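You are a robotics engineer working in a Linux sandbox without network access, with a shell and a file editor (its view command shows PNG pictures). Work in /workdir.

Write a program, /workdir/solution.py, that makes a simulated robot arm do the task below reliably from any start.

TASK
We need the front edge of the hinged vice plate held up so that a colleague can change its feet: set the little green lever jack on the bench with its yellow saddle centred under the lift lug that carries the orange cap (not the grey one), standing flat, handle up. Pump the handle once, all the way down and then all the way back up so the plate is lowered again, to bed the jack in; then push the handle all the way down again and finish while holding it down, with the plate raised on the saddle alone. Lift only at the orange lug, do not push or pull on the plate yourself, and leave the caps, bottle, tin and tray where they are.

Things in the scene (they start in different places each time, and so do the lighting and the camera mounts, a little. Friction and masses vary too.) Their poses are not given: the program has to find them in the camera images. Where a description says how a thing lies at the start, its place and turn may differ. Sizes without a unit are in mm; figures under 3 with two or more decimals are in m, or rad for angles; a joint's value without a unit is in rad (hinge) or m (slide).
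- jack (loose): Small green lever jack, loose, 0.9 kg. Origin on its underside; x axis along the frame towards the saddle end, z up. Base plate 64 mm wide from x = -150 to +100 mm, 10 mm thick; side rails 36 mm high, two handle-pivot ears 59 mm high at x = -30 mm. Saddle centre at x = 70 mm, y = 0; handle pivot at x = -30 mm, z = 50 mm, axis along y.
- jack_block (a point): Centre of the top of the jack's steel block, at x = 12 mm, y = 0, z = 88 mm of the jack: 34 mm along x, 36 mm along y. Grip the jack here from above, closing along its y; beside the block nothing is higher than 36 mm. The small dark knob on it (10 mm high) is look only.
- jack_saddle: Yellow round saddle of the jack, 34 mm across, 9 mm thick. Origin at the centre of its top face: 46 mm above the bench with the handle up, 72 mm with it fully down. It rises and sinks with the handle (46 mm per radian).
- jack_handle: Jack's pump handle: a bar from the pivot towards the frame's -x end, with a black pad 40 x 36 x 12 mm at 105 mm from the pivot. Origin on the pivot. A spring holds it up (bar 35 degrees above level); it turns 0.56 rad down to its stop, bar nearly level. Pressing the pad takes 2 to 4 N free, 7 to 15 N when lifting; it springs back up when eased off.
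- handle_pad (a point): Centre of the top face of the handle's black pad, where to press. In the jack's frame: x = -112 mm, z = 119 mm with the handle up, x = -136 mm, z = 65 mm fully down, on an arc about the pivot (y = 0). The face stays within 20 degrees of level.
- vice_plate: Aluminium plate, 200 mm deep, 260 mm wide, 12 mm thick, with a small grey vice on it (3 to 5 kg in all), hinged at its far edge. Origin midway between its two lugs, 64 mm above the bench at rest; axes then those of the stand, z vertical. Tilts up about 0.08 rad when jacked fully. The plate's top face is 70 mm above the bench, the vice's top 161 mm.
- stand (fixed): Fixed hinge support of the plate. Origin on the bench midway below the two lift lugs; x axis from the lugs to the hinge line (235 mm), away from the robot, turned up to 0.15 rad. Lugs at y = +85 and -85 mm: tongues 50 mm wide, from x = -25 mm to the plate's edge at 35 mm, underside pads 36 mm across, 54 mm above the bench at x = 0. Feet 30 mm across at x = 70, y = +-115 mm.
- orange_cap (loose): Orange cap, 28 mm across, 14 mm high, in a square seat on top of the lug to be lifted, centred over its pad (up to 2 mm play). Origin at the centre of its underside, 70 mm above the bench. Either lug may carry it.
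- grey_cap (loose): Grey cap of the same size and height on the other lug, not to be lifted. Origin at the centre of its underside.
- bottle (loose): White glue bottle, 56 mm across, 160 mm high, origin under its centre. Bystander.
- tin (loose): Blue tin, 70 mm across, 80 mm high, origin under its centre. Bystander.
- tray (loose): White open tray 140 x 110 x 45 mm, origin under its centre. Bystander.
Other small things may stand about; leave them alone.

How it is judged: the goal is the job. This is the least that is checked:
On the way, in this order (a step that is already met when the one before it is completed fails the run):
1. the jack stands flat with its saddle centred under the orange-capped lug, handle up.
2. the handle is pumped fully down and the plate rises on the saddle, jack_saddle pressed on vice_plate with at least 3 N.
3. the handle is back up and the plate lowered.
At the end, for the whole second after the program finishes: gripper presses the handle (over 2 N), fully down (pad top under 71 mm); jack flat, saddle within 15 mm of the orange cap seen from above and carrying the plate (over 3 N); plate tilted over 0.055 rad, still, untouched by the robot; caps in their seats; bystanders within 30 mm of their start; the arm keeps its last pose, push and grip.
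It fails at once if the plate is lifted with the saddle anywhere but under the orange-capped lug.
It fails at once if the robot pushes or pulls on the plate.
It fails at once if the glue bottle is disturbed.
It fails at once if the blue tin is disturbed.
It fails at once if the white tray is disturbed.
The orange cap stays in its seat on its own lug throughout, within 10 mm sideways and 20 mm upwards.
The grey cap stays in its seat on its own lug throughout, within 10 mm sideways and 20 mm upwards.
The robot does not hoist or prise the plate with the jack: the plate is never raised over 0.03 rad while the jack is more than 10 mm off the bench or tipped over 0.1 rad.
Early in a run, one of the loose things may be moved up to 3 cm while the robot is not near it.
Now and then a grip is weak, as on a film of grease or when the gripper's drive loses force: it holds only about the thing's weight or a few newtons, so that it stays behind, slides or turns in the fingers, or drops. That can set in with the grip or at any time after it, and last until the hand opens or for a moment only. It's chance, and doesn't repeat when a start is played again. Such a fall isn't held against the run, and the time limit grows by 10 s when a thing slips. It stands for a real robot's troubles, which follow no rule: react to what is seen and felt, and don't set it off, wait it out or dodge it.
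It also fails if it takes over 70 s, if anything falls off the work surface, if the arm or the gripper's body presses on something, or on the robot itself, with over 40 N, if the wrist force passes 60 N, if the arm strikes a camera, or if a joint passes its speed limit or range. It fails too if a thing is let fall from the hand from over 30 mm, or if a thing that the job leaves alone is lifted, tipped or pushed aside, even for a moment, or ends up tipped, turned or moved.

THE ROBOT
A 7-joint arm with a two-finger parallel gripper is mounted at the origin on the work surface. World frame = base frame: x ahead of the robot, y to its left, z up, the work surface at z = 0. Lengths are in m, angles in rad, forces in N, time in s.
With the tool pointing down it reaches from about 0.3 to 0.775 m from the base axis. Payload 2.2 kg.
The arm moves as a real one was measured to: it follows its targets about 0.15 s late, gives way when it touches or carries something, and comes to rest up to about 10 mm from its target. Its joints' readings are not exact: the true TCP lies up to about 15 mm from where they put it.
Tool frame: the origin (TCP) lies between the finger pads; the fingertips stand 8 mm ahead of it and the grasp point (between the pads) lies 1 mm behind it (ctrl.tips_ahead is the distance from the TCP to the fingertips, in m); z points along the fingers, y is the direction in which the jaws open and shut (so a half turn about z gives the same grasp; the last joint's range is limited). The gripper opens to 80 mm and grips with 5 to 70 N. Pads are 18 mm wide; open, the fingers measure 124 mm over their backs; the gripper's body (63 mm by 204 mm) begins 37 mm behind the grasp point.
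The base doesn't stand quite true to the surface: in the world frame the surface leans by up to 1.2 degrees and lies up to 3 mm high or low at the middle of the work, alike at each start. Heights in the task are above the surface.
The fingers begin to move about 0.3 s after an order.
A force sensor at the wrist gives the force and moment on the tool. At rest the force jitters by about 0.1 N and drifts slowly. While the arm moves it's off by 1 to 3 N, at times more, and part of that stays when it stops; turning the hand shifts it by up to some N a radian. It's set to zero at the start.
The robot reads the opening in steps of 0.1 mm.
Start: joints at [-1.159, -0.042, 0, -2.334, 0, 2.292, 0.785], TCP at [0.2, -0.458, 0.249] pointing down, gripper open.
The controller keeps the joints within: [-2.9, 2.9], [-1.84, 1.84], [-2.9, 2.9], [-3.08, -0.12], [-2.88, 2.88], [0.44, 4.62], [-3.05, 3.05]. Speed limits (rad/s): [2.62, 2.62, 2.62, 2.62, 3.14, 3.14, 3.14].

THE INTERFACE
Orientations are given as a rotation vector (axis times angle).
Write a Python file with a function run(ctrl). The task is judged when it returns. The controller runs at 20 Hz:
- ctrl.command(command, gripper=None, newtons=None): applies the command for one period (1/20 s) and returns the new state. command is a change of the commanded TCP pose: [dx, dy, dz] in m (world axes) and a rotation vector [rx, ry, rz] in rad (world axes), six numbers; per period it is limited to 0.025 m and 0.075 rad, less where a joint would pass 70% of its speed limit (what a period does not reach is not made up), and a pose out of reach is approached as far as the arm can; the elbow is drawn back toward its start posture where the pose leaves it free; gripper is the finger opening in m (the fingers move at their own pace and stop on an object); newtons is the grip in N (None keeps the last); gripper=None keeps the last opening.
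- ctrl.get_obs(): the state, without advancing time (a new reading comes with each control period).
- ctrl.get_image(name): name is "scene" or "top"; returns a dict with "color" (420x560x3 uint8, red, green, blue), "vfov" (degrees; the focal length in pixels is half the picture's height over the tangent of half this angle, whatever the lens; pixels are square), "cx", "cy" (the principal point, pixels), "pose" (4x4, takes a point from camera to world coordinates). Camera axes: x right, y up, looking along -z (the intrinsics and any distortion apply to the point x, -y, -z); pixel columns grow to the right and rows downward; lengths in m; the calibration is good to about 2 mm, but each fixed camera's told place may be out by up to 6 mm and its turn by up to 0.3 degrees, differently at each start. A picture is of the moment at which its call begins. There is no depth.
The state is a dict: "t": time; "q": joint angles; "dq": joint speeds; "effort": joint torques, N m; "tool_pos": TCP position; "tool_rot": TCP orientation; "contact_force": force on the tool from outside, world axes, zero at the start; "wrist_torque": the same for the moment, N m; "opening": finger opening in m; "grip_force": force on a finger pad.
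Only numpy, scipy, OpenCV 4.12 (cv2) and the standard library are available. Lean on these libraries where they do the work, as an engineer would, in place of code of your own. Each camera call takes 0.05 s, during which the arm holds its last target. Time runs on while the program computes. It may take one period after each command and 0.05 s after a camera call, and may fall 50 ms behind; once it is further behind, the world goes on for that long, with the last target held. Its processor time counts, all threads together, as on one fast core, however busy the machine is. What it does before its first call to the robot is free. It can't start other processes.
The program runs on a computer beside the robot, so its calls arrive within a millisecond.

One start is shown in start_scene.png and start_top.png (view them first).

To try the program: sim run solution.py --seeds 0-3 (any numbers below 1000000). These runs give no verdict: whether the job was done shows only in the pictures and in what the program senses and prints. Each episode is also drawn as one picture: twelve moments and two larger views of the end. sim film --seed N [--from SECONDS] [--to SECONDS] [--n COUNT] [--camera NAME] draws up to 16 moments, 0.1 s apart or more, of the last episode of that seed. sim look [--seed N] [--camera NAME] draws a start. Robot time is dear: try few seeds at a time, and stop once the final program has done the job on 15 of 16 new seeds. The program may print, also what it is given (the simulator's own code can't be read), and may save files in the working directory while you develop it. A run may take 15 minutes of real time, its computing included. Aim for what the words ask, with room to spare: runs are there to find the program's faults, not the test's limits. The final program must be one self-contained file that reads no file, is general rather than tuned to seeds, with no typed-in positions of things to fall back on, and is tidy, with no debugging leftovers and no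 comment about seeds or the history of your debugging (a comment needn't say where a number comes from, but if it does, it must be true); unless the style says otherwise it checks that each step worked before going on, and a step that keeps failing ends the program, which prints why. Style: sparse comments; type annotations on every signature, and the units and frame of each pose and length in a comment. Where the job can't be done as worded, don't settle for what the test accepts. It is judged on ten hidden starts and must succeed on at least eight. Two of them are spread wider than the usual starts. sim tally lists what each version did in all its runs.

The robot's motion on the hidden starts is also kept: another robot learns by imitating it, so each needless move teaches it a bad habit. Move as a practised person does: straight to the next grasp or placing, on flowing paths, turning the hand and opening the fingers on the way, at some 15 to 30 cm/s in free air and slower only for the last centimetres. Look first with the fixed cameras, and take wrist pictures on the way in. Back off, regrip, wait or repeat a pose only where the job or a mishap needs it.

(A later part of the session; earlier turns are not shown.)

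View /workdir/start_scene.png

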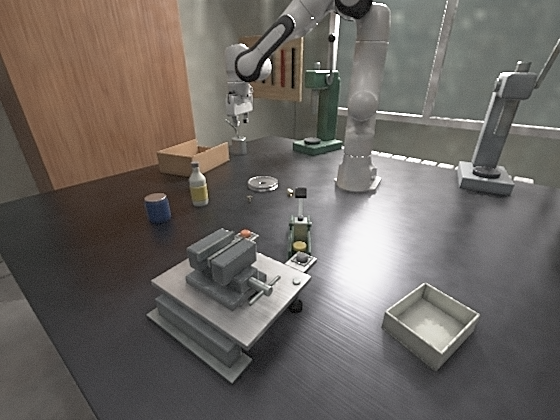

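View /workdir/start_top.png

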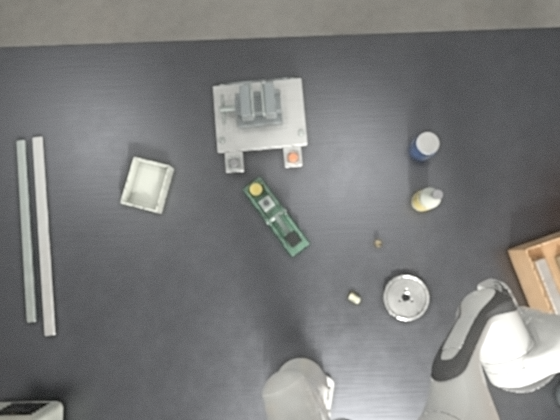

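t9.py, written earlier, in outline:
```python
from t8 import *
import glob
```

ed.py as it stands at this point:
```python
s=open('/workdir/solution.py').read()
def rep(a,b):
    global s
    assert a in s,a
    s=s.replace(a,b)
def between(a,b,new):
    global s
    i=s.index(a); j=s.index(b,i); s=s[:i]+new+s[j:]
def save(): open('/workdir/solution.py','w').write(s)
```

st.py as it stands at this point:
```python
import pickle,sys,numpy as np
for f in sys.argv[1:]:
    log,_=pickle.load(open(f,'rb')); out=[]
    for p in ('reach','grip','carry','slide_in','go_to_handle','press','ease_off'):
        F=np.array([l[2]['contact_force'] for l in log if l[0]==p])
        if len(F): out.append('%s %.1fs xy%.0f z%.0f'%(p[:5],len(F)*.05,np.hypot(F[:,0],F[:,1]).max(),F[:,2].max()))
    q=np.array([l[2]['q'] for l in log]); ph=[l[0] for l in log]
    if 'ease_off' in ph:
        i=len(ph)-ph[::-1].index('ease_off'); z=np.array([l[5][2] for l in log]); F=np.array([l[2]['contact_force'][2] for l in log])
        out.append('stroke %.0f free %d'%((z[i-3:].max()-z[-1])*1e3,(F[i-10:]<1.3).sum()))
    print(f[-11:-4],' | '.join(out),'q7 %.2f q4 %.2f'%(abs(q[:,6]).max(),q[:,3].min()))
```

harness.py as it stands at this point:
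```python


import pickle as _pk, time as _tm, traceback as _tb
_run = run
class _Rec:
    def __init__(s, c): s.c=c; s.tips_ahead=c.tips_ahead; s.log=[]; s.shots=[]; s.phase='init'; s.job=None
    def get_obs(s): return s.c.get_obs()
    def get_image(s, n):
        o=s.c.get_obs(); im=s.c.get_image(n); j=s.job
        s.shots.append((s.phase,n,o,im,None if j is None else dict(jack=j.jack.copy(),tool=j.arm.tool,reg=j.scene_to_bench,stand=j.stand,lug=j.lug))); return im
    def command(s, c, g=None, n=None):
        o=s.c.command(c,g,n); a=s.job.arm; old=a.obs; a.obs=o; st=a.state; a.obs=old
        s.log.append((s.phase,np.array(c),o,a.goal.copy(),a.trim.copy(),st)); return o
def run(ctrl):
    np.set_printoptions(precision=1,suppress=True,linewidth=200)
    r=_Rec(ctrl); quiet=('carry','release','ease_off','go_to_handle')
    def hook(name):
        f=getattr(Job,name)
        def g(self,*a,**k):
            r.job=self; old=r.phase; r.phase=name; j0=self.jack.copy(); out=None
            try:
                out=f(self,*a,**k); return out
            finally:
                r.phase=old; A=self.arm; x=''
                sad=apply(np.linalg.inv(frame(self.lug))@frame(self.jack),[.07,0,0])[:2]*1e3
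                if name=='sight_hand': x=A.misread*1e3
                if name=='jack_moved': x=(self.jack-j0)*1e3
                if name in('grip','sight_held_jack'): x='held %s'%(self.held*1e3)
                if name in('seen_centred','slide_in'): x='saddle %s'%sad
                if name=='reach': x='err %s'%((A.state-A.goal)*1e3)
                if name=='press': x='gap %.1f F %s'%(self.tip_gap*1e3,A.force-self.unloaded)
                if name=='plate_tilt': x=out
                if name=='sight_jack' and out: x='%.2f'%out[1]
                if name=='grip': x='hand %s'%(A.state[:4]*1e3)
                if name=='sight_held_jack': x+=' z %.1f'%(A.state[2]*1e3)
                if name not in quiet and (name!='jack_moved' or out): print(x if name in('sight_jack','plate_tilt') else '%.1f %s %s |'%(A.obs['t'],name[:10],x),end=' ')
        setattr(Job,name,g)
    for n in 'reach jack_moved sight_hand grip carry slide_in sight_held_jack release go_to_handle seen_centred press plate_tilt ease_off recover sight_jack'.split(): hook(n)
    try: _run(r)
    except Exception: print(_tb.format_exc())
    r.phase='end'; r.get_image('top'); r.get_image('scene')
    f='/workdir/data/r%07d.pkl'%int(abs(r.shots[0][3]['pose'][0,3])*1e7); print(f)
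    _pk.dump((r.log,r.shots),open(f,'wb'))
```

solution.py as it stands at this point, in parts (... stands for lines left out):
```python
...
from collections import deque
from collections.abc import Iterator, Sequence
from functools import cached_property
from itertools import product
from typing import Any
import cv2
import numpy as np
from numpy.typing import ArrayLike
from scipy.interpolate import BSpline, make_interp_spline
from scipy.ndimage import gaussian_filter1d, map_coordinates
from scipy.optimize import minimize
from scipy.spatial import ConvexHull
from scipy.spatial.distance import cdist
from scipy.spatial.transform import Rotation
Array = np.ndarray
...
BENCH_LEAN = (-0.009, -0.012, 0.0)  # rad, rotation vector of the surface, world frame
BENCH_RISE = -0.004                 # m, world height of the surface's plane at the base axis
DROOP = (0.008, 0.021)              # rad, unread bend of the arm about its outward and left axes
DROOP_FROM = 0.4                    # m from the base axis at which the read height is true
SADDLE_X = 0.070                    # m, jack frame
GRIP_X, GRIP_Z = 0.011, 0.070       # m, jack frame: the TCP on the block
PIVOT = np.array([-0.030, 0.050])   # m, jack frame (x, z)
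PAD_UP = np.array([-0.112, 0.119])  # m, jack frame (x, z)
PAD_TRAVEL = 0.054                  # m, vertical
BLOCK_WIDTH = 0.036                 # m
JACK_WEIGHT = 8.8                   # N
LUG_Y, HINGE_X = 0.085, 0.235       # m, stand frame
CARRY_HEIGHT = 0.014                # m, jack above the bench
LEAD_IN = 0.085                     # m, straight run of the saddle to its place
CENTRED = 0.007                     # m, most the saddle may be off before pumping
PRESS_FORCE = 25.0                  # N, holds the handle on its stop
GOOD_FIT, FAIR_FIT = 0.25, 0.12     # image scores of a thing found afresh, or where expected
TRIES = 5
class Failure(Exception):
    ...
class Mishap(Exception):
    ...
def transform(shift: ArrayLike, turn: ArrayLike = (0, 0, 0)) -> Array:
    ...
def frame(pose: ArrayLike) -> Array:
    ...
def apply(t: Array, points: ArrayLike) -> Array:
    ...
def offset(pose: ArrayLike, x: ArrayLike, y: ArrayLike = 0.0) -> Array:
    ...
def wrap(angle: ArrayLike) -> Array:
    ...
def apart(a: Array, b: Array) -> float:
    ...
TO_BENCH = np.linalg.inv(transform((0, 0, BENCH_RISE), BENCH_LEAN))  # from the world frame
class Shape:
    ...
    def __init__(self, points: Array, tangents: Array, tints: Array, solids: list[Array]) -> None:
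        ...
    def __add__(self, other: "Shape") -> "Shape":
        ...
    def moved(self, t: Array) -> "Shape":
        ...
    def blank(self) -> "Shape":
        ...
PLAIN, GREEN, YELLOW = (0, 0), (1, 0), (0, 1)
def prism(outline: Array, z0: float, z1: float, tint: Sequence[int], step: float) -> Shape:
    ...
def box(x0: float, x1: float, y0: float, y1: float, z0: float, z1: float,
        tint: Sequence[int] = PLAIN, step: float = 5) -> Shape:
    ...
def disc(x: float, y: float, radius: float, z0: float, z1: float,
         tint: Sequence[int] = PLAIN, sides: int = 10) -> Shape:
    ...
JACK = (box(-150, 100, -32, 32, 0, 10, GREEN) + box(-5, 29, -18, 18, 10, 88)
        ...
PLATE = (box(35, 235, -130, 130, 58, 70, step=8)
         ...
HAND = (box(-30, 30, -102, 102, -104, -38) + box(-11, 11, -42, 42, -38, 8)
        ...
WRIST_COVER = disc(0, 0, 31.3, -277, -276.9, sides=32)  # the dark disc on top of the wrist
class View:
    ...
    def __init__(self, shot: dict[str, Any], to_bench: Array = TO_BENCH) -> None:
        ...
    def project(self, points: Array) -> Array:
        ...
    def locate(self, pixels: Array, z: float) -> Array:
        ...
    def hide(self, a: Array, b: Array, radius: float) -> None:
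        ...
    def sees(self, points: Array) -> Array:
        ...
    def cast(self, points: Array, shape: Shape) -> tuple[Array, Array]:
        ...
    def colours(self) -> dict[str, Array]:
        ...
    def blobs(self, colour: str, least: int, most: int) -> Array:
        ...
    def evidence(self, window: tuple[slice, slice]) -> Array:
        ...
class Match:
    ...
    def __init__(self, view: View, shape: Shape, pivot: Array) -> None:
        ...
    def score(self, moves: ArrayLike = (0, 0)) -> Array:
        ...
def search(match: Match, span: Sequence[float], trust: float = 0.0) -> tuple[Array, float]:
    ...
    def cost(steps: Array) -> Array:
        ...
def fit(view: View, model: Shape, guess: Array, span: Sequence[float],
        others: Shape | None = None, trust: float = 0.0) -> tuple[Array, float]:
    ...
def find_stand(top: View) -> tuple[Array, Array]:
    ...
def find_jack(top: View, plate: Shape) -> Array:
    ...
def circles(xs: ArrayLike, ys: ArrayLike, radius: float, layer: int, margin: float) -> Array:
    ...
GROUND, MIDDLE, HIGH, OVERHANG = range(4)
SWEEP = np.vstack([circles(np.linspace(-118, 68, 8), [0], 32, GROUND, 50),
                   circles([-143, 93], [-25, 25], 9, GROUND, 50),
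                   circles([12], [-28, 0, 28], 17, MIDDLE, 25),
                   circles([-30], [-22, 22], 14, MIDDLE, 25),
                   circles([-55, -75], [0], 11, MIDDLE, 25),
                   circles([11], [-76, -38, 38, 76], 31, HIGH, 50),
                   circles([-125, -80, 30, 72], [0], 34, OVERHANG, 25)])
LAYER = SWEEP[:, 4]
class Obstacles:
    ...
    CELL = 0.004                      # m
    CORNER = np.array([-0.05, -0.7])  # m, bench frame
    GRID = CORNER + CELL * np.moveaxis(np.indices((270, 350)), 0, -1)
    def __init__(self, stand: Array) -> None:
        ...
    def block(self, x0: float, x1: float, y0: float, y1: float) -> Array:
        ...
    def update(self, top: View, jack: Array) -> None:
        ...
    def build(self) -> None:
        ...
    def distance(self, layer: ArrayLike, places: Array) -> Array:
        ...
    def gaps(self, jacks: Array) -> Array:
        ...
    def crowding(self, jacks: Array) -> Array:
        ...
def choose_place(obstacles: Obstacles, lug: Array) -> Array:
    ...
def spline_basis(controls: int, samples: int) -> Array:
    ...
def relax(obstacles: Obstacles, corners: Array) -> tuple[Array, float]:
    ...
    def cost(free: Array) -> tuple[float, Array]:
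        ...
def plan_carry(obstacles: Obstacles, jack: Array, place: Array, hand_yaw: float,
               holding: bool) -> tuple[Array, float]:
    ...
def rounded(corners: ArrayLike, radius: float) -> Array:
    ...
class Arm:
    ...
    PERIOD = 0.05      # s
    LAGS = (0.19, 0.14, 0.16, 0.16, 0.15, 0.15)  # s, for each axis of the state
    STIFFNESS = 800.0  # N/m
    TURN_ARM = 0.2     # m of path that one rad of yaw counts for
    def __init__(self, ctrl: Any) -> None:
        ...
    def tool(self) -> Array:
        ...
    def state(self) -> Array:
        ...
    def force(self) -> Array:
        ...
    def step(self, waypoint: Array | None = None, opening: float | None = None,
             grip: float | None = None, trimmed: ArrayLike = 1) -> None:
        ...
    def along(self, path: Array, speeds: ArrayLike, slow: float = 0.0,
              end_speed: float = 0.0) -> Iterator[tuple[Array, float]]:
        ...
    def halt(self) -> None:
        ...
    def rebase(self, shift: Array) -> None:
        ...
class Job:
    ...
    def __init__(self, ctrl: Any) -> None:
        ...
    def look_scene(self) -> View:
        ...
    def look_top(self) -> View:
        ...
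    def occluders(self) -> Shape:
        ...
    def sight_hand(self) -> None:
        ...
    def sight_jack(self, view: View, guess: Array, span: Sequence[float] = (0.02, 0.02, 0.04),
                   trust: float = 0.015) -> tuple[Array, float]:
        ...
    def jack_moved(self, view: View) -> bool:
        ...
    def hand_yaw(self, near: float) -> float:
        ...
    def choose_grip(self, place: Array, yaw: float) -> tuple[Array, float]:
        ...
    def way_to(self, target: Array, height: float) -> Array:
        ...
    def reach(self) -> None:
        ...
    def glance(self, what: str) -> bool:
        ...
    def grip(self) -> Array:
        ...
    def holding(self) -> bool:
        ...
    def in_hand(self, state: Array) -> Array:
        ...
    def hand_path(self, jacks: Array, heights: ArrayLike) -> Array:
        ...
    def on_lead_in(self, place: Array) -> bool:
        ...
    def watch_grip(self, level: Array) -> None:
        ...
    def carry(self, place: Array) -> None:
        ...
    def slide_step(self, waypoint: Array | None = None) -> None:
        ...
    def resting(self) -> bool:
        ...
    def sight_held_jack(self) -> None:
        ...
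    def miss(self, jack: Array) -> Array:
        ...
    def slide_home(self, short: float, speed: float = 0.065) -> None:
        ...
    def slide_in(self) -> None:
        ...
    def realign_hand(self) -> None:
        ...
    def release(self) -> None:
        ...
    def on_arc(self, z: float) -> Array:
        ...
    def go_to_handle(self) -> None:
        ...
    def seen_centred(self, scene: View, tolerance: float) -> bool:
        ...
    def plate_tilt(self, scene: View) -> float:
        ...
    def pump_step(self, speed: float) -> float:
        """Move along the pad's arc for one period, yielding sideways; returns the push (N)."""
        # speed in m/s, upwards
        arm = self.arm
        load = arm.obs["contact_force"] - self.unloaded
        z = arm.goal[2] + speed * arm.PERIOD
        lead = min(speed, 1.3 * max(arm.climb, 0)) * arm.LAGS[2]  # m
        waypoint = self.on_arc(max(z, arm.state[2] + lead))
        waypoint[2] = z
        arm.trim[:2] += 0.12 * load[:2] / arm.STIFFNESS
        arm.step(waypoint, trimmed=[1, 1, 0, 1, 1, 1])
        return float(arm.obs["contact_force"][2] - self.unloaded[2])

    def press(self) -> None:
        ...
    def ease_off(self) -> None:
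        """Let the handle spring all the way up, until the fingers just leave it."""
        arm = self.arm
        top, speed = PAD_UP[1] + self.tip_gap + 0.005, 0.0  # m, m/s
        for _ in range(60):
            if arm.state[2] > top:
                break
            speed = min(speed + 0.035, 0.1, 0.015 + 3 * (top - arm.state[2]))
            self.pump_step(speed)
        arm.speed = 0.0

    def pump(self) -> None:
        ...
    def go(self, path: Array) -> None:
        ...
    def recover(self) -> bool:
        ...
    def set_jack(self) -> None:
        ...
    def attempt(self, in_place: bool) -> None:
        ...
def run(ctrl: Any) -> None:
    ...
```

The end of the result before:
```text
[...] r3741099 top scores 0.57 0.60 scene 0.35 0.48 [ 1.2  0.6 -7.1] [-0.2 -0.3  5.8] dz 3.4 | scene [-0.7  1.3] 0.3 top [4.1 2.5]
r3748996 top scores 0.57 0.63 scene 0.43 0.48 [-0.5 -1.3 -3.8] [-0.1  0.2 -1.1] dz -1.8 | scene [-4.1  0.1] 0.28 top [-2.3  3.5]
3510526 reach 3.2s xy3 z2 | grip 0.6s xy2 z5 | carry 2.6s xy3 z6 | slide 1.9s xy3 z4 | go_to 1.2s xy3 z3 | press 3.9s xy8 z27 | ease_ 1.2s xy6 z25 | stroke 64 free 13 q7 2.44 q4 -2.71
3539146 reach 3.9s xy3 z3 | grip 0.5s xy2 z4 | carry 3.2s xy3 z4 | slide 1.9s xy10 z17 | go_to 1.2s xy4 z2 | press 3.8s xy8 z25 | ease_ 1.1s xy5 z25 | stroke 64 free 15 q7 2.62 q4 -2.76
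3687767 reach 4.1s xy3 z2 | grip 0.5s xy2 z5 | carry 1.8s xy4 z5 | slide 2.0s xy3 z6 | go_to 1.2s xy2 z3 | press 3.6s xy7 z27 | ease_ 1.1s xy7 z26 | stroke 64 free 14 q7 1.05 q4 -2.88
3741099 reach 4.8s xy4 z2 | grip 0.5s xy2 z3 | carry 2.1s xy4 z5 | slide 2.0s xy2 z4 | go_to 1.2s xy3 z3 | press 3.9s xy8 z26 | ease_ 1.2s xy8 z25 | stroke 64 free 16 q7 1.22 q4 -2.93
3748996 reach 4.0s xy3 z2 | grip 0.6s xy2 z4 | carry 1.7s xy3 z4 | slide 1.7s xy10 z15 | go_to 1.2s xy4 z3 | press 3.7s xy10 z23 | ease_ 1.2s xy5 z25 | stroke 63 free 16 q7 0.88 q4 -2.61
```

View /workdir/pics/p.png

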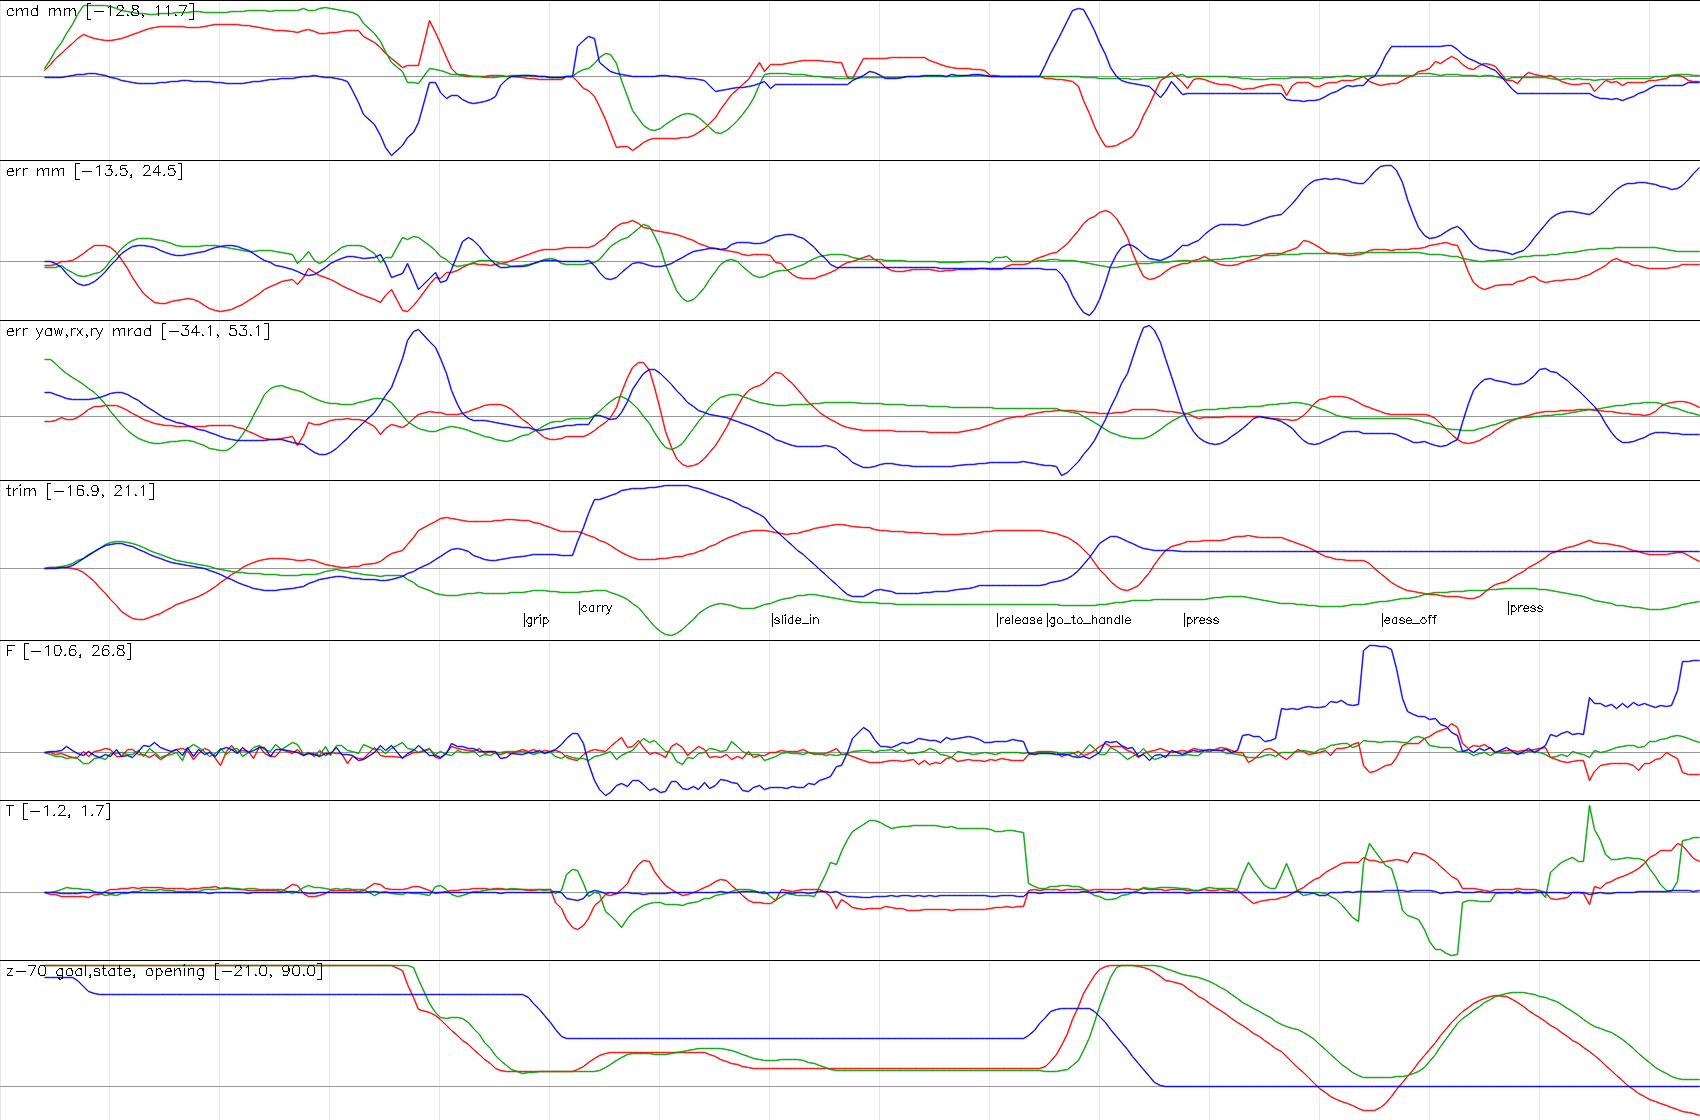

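```bash
cd /workdir; cat > t13.py <<'E'
from t9 import *
for f in sys.argv[1:]:
    log,shots=pickle.load(open(f,'rb')); c=[s for s in shots if s[1]=='scene' and s[0] in('init','end') and s[4]][-3:]; out=[]
    for ph,n,o,im,d in c:
        j=c[1][4]['jack'];big=box(-31,60,-31,31,56,92).moved(frame(d['lug'])).blank()+box(28,235,-130,130,56,90).moved(frame(d['stand'])).blank()+PLATE.moved(frame(d['stand'])@transform((0,0,.015))).blank()
        m,s=search(Match(view(n,o,im,d),DOWN.moved(frame(j))+big+HAND.moved(c[-1][4]['tool']),j),(.008,.008))
        out.append(apply(np.linalg.inv(frame(d['lug']))@frame(j+[*m,0]),[.07,0,0])[:2]*1e3)
    print(f,*out)
log,shots=pickle.load(open(sys.argv[1],'rb')); J=np.linalg.inv(frame(shots[-1][4]['jack']))
for l in log[::2]:
    if l[0] in('press','ease_off'):
        p=apply(J,l[5][:3])*1e3; h=p[2]-11-50; x=-30-np.sqrt(107.2**2-min(h,69)**2)+.7*max(h-69,0)
        print(l[0][:2],'%.2f z %.0f dx %.1f dy %.1f'%(l[2]['t'],p[2]-11,p[0]-x,p[1]),J[:3,:3]@l[2]['contact_force'],'ry %.0f'%(l[5][5]*1e3))
E
OPENBLAS_NUM_THREADS=1 python3 t13.py data/r*.pkl
```

```text
data/r3510526.pkl [-0.1 -0.6] [ 0.2 -1.2] [ 1.6 -1.9]
data/r3539146.pkl [-1.4 -1.8] [-1.4 -1.6] [ 3.8 -2. ]
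data/r3687767.pkl [2.2 7.2] [-1.1  1. ] [-5.4 -3.1]
data/r3741099.pkl [0.3 1.3] [0.4 1.5] [2.1 1.4]
data/r3748996.pkl [-2.3  0.2] [-2.5  0.1] [-3.1  0.2]
pr 10.73 z 140 dx 0.8 dy 0.2 [-0.8 -0.1  0.3] ry -0
pr 10.83 z 139 dx 1.2 dy 0.2 [ 0.3 -0.   1.3] ry -9
pr 10.93 z 136 dx 0.4 dy 1.1 [0.3 0.2 0.4] ry -11
pr 11.03 z 133 dx -0.7 dy 1.8 [-0.7 -0.2  0. ] ry -12
pr 11.13 z 129 dx -0.7 dy 2.1 [-0.2  0.3  0. ] ry -11
pr 11.23 z 124 dx 0.5 dy 2.2 [0.7 0.5 0.7] ry -8
pr 11.33 z 119 dx 2.2 dy 2.0 [-2.1  0.8  4.3] ry -5
pr 11.43 z 115 dx 2.6 dy 2.1 [-2.1  0.7  4.7] ry -1
pr 11.53 z 110 dx 2.8 dy 2.2 [-1.3 -0.1  4.8] ry -1
pr 11.63 z 105 dx 3.2 dy 2.3 [-2.1  0.8  5. ] ry -1
pr 11.73 z 102 dx 3.3 dy 2.4 [-2.2  1.3 12.3] ry -5
pr 11.83 z 100 dx 3.2 dy 2.5 [-1.3  1.2 11.9] ry -11
pr 11.93 z 96 dx 3.3 dy 2.7 [-0.6  2.1 12.9] ry -14
pr 12.03 z 88 dx 3.6 dy 2.8 [-2.2  1.5 12.6] ry -12
pr 12.13 z 81 dx 3.6 dy 3.0 [-2.1  1.5 12.6] ry -8
pr 12.23 z 74 dx 3.7 dy 3.1 [-2.3  1.5 13.5] ry -6
pr 12.33 z 69 dx 3.7 dy 3.1 [-1.2  1.  12. ] ry -4
pr 12.43 z 65 dx 3.8 dy 3.2 [-5.8  2.7 24.4] ry -5
pr 12.53 z 66 dx 3.7 dy 3.2 [-5.8  2.1 24.7] ry -5
ea 12.63 z 65 dx 3.6 dy 3.2 [-4.4  2.1 24.8] ry -7
ea 12.73 z 65 dx 3.6 dy 3.2 [-3.7  2.2 25.2] ry -9
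ea 12.83 z 66 dx 3.6 dy 3.2 [-0.2  2.4 14.9] ry -10
ea 12.93 z 67 dx 3.6 dy 3.2 [-1.5  2.8 10.9] ry -13
ea 13.03 z 72 dx 3.6 dy 3.1 [-0.8  2.7  9.6] ry -16
ea 13.13 z 81 dx 3.2 dy 2.7 [2.  2.1 6.9] ry -19
ea 13.23 z 92 dx 2.7 dy 2.2 [3.9 3.2 7.4] ry -22
ea 13.33 z 104 dx 1.9 dy 1.9 [5.5 1.3 6.1] ry -21
ea 13.43 z 112 dx -1.8 dy 1.4 [0.8 0.2 2. ] ry -2
ea 13.53 z 117 dx -3.9 dy 0.9 [0.6 0.4 0.9] ry 13
ea 13.63 z 121 dx -4.4 dy 0.7 [0.5 0.1 0.7] ry 19
ea 13.73 z 125 dx -4.3 dy 0.7 [-0.5  0.5 -0.3] ry 20
pr 13.88 z 128 dx -3.5 dy 1.0 [-0.2  0.6  0.1] ry 18
pr 13.98 z 127 dx -3.7 dy 1.1 [ 0.  -0.1 -0.1] ry 18
pr 14.08 z 126 dx -5.2 dy 1.4 [-0.5 -0.2  0.1] ry 24
pr 14.18 z 123 dx -6.6 dy 1.7 [0.8 0.  1.2] ry 28
pr 14.28 z 121 dx -5.8 dy 2.0 [-0.5 -0.2  4.6] ry 25
pr 14.38 z 116 dx -4.6 dy 2.4 [-1.9  0.3  5.3] ry 22
pr 14.48 z 111 dx -2.5 dy 2.8 [-1.9  0.2  5.2] ry 16
pr 14.58 z 105 dx -0.5 dy 2.8 [-6.3  2.2 15. ] ry 9
pr 14.68 z 102 dx -0.5 dy 3.0 [-4.4  1.2 12.1] ry 1
pr 14.78 z 100 dx -0.6 dy 3.0 [-2.6  1.9 11.3] ry -9
pr 14.88 z 94 dx -0.3 dy 3.2 [-3.2  2.7 12.2] ry -14
pr 14.98 z 87 dx 0.1 dy 3.3 [-2.6  3.6 13.3] ry -13
pr 15.08 z 79 dx 0.4 dy 3.4 [-4.1  3.2 12.4] ry -11
pr 15.18 z 72 dx 0.6 dy 3.4 [-2.9  1.8 12.5] ry -8
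pr 15.28 z 67 dx 0.6 dy 3.5 [-2.1  2.7 11.9] ry -7
pr 15.38 z 64 dx 0.8 dy 3.5 [-6.8  3.5 21.5] ry -8
pr 15.48 z 64 dx 0.8 dy 3.5 [-6.7  3.5 22.3] ry -8
pr 15.58 z 64 dx 0.7 dy 3.5 [-5.6  3.4 22.2] ry -7
pr 15.68 z 64 dx 0.6 dy 3.6 [-4.6  3.5 23.4] ry -8
pr 15.78 z 64 dx 0.5 dy 3.6 [-5.3  3.6 26.6] ry -10
```

```bash
cd /workdir; mv data/r*.pkl old; python3 - <<'E'
from ed import *
rep('''        arm.trim[:2] += 0.12 * load[:2] / arm.STIFFNESS
        arm.step(waypoint, trimmed=[1, 1, 0, 1, 1, 1])
''','''        # Steering back to the pad's centre while touching it would drag the jack along.
        on_pad = load[2] > 2 and apart(arm.state, self.on_arc(arm.state[2])) < 0.008
        steer = 0.15 if on_pad else 1.0
        arm.trim[:2] += 0.16 * load[:2].clip(-5, 5) / arm.STIFFNESS
        arm.step(waypoint, trimmed=[steer, steer, 0, 1, steer, steer])
''')
rep("self.tip_gap + 0.005, 0.0","self.tip_gap + 0.003, 0.0")
save()
E
cat > inject.py <<'E'
import os as _os
_mode=len([f for f in _os.listdir('/workdir/data') if f.startswith('tok')]); open('/workdir/data/tok%d'%_tm.time_ns(),'w')
_mode=MODE; _done=[]
_wg=Job.watch_grip
def _watch(self,level):
    _wg(self,level)
    if not _done and _mode in(0,1) and len(self.trail)==22:
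        _done.append(1)
        if _mode==1:
            self.trail=[]; self.jack=self.jack+[.0,.09,.8]
        raise Mishap('false alarm')
Job.watch_grip=_watch
_si=Job.slide_in
def _slide(self):
    if _mode==2 and not _done:
        _done.append(1); l=self.lug; self.lug=l+[-.008,.009,0]
        try: _si(self)
        finally: self.lug=l
    else: _si(self)
Job.slide_in=_slide
E
sed -i '1,2d' inject.py
for m in 0 1 2; do (cat solution.py; sed "s/MODE/$m/" inject.py; cat harness.py) > trial.py; sim run trial.py --seeds $((10+m)); done; export OPENBLAS_NUM_THREADS=1; python3 t9.py $(ls -tr data/r*.pkl); python3 st.py $(ls -tr data/r*.pkl); python3 t13.py $(ls -tr data/r*.pkl)
```

```text
seed 10: ran (19.7 s, 0.55 s of it while the program computed)
  peaks (forces smoothed over 0.04 s; joint_speed as a share of its limit): {'wrist_N': 27.46, 'joint_speed': 0.46}
  printed:
    3.6 sight_hand [-3.7  1.1  0. ] | 3.9 jack_moved [  6.5 -19.5   1.3] | 4.8 reach err [-4.  -0.8  5.9  9.  -9.  -7.9] | 5.4 grip hand [  579.8   192.4    71.4 -1319.8] | Trying again: false alarm.
    0.31 0.31 0.16 0.02 0.01 7.7 recover  | 8.2 reach err [ -3.1  -1.9   4.6   5.2  26.1 -34. ] | 8.7 grip hand [ 495.3   36.6   71.4 -747.4] | 0.29 10.6 sight_held held [-9.8  4.2  6. ] z 71.5 | 0.20 11.5 sight_held held [-11.1   4.2   5. ] z 71.1 | 11.8 slide_in saddle [-3.8 -0.5] | 0.22 13.4 seen_centr saddle [0.3 1. ] | 15.4 press gap 11.8 F [-5.6  2.  25.7] | 0.0 0.23 16.6 seen_centr saddle [0.5 1.4] | 18.3 press gap 10.8 F [-5.3  1.9 24. ] | Done: the handle is held down and the plate is up on the saddle.
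    /workdir/data/r3803435.pkl
seed 10 drawn, picture: /workdir/pics/film_21_10.png
1 run
seed 11: ran (24.55 s, 0.2 s of it while the program computed)
  peaks (forces smoothed over 0.04 s; joint_speed as a share of its limit): {'wrist_N': 28.9, 'joint_speed': 0.43}
  printed:
    3.2 sight_hand [-10.2   0.7   0. ] | 3.5 jack_moved [-8.2 26.   4.6] | 4.4 reach err [-0.8 -3.2  3.1 -9.1 -2.6  0.2] | 5.0 grip hand [513.1  20.8  68.6 988.2] | Trying again: false alarm.
    0.06 9.8 recover  | 11.7 sight_hand [-10.3   1.    0. ] | 12.8 reach err [ 0.9  0.1  5.4 -2.9 -3.  -0.5] | 13.3 grip hand [ 539.5   22.6   69.  2103.3] | 0.37 15.2 sight_held held [   10.7    -4.  -3144.2] z 68.8 | 0.27 16.1 sight_held held [   11.8    -5.2 -3143.3] z 68.8 | 16.4 slide_in saddle [-3.5  0.7] | 0.30 18.1 seen_centr saddle [0.4 0.2] | 20.1 press gap 11.3 F [-3.8 -0.1 24. ] | 0.0 0.29 21.4 seen_centr saddle [0.1 0.3] | 23.1 press gap 10.7 F [-5.   0.2 24.2] | Done: the handle is held down and the plate is up on the saddle.
    /workdir/data/r3504059.pkl
seed 11 drawn, picture: /workdir/pics/film_22_11.png
1 run
seed 12: ran (20.22 s, 0.23 s of it while the program computed)
  peaks (forces smoothed over 0.04 s; joint_speed as a share of its limit): {'wrist_N': 26.1, 'joint_speed': 0.41}
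  printed:
    2.6 jack_moved [-16.2   7.9 -22.2] | 2.9 sight_hand [-7.2  4.5  0. ] | 3.9 reach err [ 0.5  0.7  7.6  0.1 -2.9 -2.4] | 4.5 grip hand [  470.7    55.6    69.1 -1263.1] | 0.43 6.5 sight_held held [-11.4  -0.3  17.5] z 69.6 | 0.35 7.4 sight_held held [-12.9  -1.   23.4] z 69.5 | 7.7 slide_in saddle [-12.5   8.3] | 0.35 9.4 seen_centr saddle [-8.5  8.8] | Trying again: the saddle is 12 mm off the lug's centre.
    0.35 9.4 recover  | 10.0 sight_hand [-8.4  4.2  0. ] | 11.0 reach err [ 2.1 -0.7  9.7  9.2 -2.3 14.1] | 11.6 grip hand [ 516.4   59.9   69.2 -187. ] | 0.33 11.7 sight_held held [-13.1  -0.3   1.1] z 69.2 | 0.35 12.0 sight_held held [-14.2  -0.9  -5.1] z 69.4 | 12.5 slide_in saddle [-3.8 -1.2] | 0.35 14.2 seen_centr saddle [ 0.7 -1. ] | 16.0 press gap 11.9 F [-5.8 -1.1 24.6] | 0.0 0.36 17.1 seen_centr saddle [ 0.6 -1. ] | 18.8 press gap 11.1 F [-5.7 -2.6 24.4] | Done: the handle is held down and the plate is up on the saddle.
    /workdir/data/r3622481.pkl
seed 12 drawn, picture: /workdir/pics/film_23_12.png
1 run
r3803435 top scores 0.58 0.63 scene 0.41 0.47 [-0.2  0.5  4. ] [ 0.6 -0.  -5.1] dz -1.5 | scene [0.  2.5] 0.23 top [0.1 1.6]
r3504059 top scores 0.63 0.60 scene 0.34 0.54 [-0.  -0.   6.9] [-0.   0.1 -0.9] dz 0.0 | scene [-0.3  1. ] 0.3 top [ 0.6 -0.6]
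r3622481 top scores 0.62 0.61 scene 0.37 0.49 [ -2.7  -1.4 -23.7] [-0.   0.5 -2.1] dz 2.2 | scene [ 0.7 -1. ] 0.36 top [3.2 1.6]
3803435 reach 4.4s xy2 z2 | grip 1.0s xy3 z4 | carry 2.3s xy4 z4 | slide 1.8s xy5 z9 | go_to 1.2s xy3 z3 | press 3.6s xy7 z27 | ease_ 1.2s xy5 z27 | stroke 61 free 13 q7 2.68 q4 -2.73
3504059 reach 6.7s xy4 z2 | grip 1.0s xy2 z3 | carry 2.4s xy2 z4 | slide 1.8s xy3 z4 | go_to 1.2s xy2 z3 | press 3.8s xy7 z27 | ease_ 1.2s xy6 z29 | stroke 61 free 8 q7 2.20 q4 -2.64
3622481 reach 4.8s xy3 z2 | grip 1.1s xy4 z7 | carry 1.3s xy3 z7 | slide 2.6s xy5 z9 | go_to 2.5s xy3 z3 | press 3.5s xy7 z27 | ease_ 1.1s xy6 z26 | stroke 61 free 8 q7 2.40 q4 -2.77
data/r3803435.pkl [5. 9.] [5.2 8.6] [5.5 7.1]
data/r3504059.pkl [1.  2.1] [-0.6  2.4] [-1.2 -5.4]
data/r3622481.pkl [ 2.6 -1.8] [ 2.7 -1.8] [ 1.8 -1.7]
pr 13.60 z 140 dx -1.8 dy 3.2 [ 0.2 -1.  -0.2] ry 1
pr 13.70 z 138 dx -1.6 dy 3.1 [ 0.1 -0.   0.1] ry -9
pr 13.80 z 135 dx -2.3 dy 2.9 [ 0.1 -0.8 -0.3] ry -14
pr 13.90 z 132 dx -2.5 dy 2.6 [ 0.2 -0.1 -0.2] ry -15
pr 14.00 z 127 dx -1.3 dy 2.4 [-0.2  0.2 -0.4] ry -13
pr 14.10 z 121 dx 0.9 dy 2.2 [-0.1 -0.5  2.2] ry -9
pr 14.20 z 116 dx 1.9 dy 2.3 [-2.1 -0.4  4.3] ry -3
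pr 14.30 z 112 dx 1.8 dy 2.4 [-1.1  0.8  4.2] ry -1
pr 14.40 z 108 dx 2.0 dy 2.5 [-1.6  0.   3.5] ry -2
pr 14.50 z 103 dx 2.3 dy 2.6 [-2.9 -0.  11.6] ry -4
pr 14.60 z 102 dx 2.1 dy 2.7 [-0.  -0.1 11.8] ry -11
pr 14.70 z 99 dx 2.1 dy 2.9 [-0.5  0.2 12.4] ry -18
pr 14.80 z 93 dx 2.3 dy 3.0 [-2.6 -0.2 12.1] ry -18
pr 14.90 z 85 dx 2.5 dy 3.1 [-2.7  0.6 13.8] ry -15
pr 15.00 z 78 dx 2.5 dy 3.3 [-2.2 -0.2 13.5] ry -15
pr 15.10 z 72 dx 2.4 dy 3.4 [-0.9 -0.1 13.3] ry -15
pr 15.20 z 67 dx 2.4 dy 3.5 [-1.8  0.4 13.5] ry -16
pr 15.30 z 66 dx 2.4 dy 3.5 [-6.9  0.7 25.4] ry -19
pr 15.40 z 66 dx 2.4 dy 3.5 [-5.7  0.4 26. ] ry -22
ea 15.50 z 66 dx 2.3 dy 3.6 [-4.5  0.3 26.4] ry -25
ea 15.60 z 66 dx 2.2 dy 3.6 [-2.1 -0.3 20.1] ry -28
ea 15.70 z 67 dx 2.2 dy 3.6 [-0.3 -0.9 12.2] ry -30
ea 15.80 z 70 dx 2.3 dy 3.6 [-0.7 -0.5 10.6] ry -35
ea 15.90 z 77 dx 2.2 dy 3.5 [-0.3 -0.3  9.6] ry -40
ea 16.00 z 88 dx 1.9 dy 3.3 [ 3.  -1.   9.2] ry -47
ea 16.10 z 100 dx 1.4 dy 3.1 [ 4.4 -2.1  7.8] ry -51
ea 16.20 z 110 dx -0.2 dy 3.0 [ 1.9 -0.8  1.2] ry -45
ea 16.30 z 115 dx -0.9 dy 2.9 [ 0.4 -0.2  1.1] ry -33
ea 16.40 z 118 dx -0.7 dy 2.6 [-0.3  0.4  1.7] ry -22
ea 16.50 z 122 dx -0.8 dy 2.3 [1.2 0.1 0.9] ry -12
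pr 16.65 z 125 dx -1.4 dy 2.0 [ 0.2 -0.3  0.3] ry 2
pr 16.75 z 125 dx -1.6 dy 1.9 [ 0.5 -0.5  0.4] ry 6
pr 16.85 z 124 dx -2.5 dy 1.7 [ 0.2 -0.3  0.9] ry 10
pr 16.95 z 122 dx -4.6 dy 1.4 [ 1.6 -0.5  0.3] ry 17
pr 17.05 z 120 dx -5.3 dy 1.3 [1.4 0.6 1.1] ry 23
pr 17.15 z 117 dx -4.3 dy 1.2 [-1.3  0.6  4.3] ry 25
pr 17.25 z 111 dx -3.3 dy 1.3 [-2.8  0.1  4.5] ry 26
pr 17.35 z 106 dx -2.5 dy 1.2 [-1.9  0.   4.9] ry 25
pr 17.45 z 103 dx -2.4 dy 1.3 [-1.7  0.4 11.9] ry 19
pr 17.55 z 101 dx -2.5 dy 1.5 [ 0.2  0.9 11.5] ry 10
pr 17.65 z 96 dx -2.3 dy 1.6 [-2.4  0.  12.3] ry 4
pr 17.75 z 89 dx -2.0 dy 1.7 [-3.1 -0.2 14.9] ry 4
pr 17.85 z 81 dx -1.8 dy 1.8 [-2.5  1.2 13.8] ry 5
pr 17.95 z 74 dx -1.7 dy 1.9 [-1.6  0.5 13.4] ry 4
pr 18.05 z 69 dx -1.7 dy 2.0 [-1.7  0.8 12.8] ry 3
pr 18.15 z 65 dx -1.6 dy 2.1 [-6.1  1.1 23. ] ry 1
pr 18.25 z 65 dx -1.7 dy 2.2 [-6.6  0.7 24.8] ry -1
```

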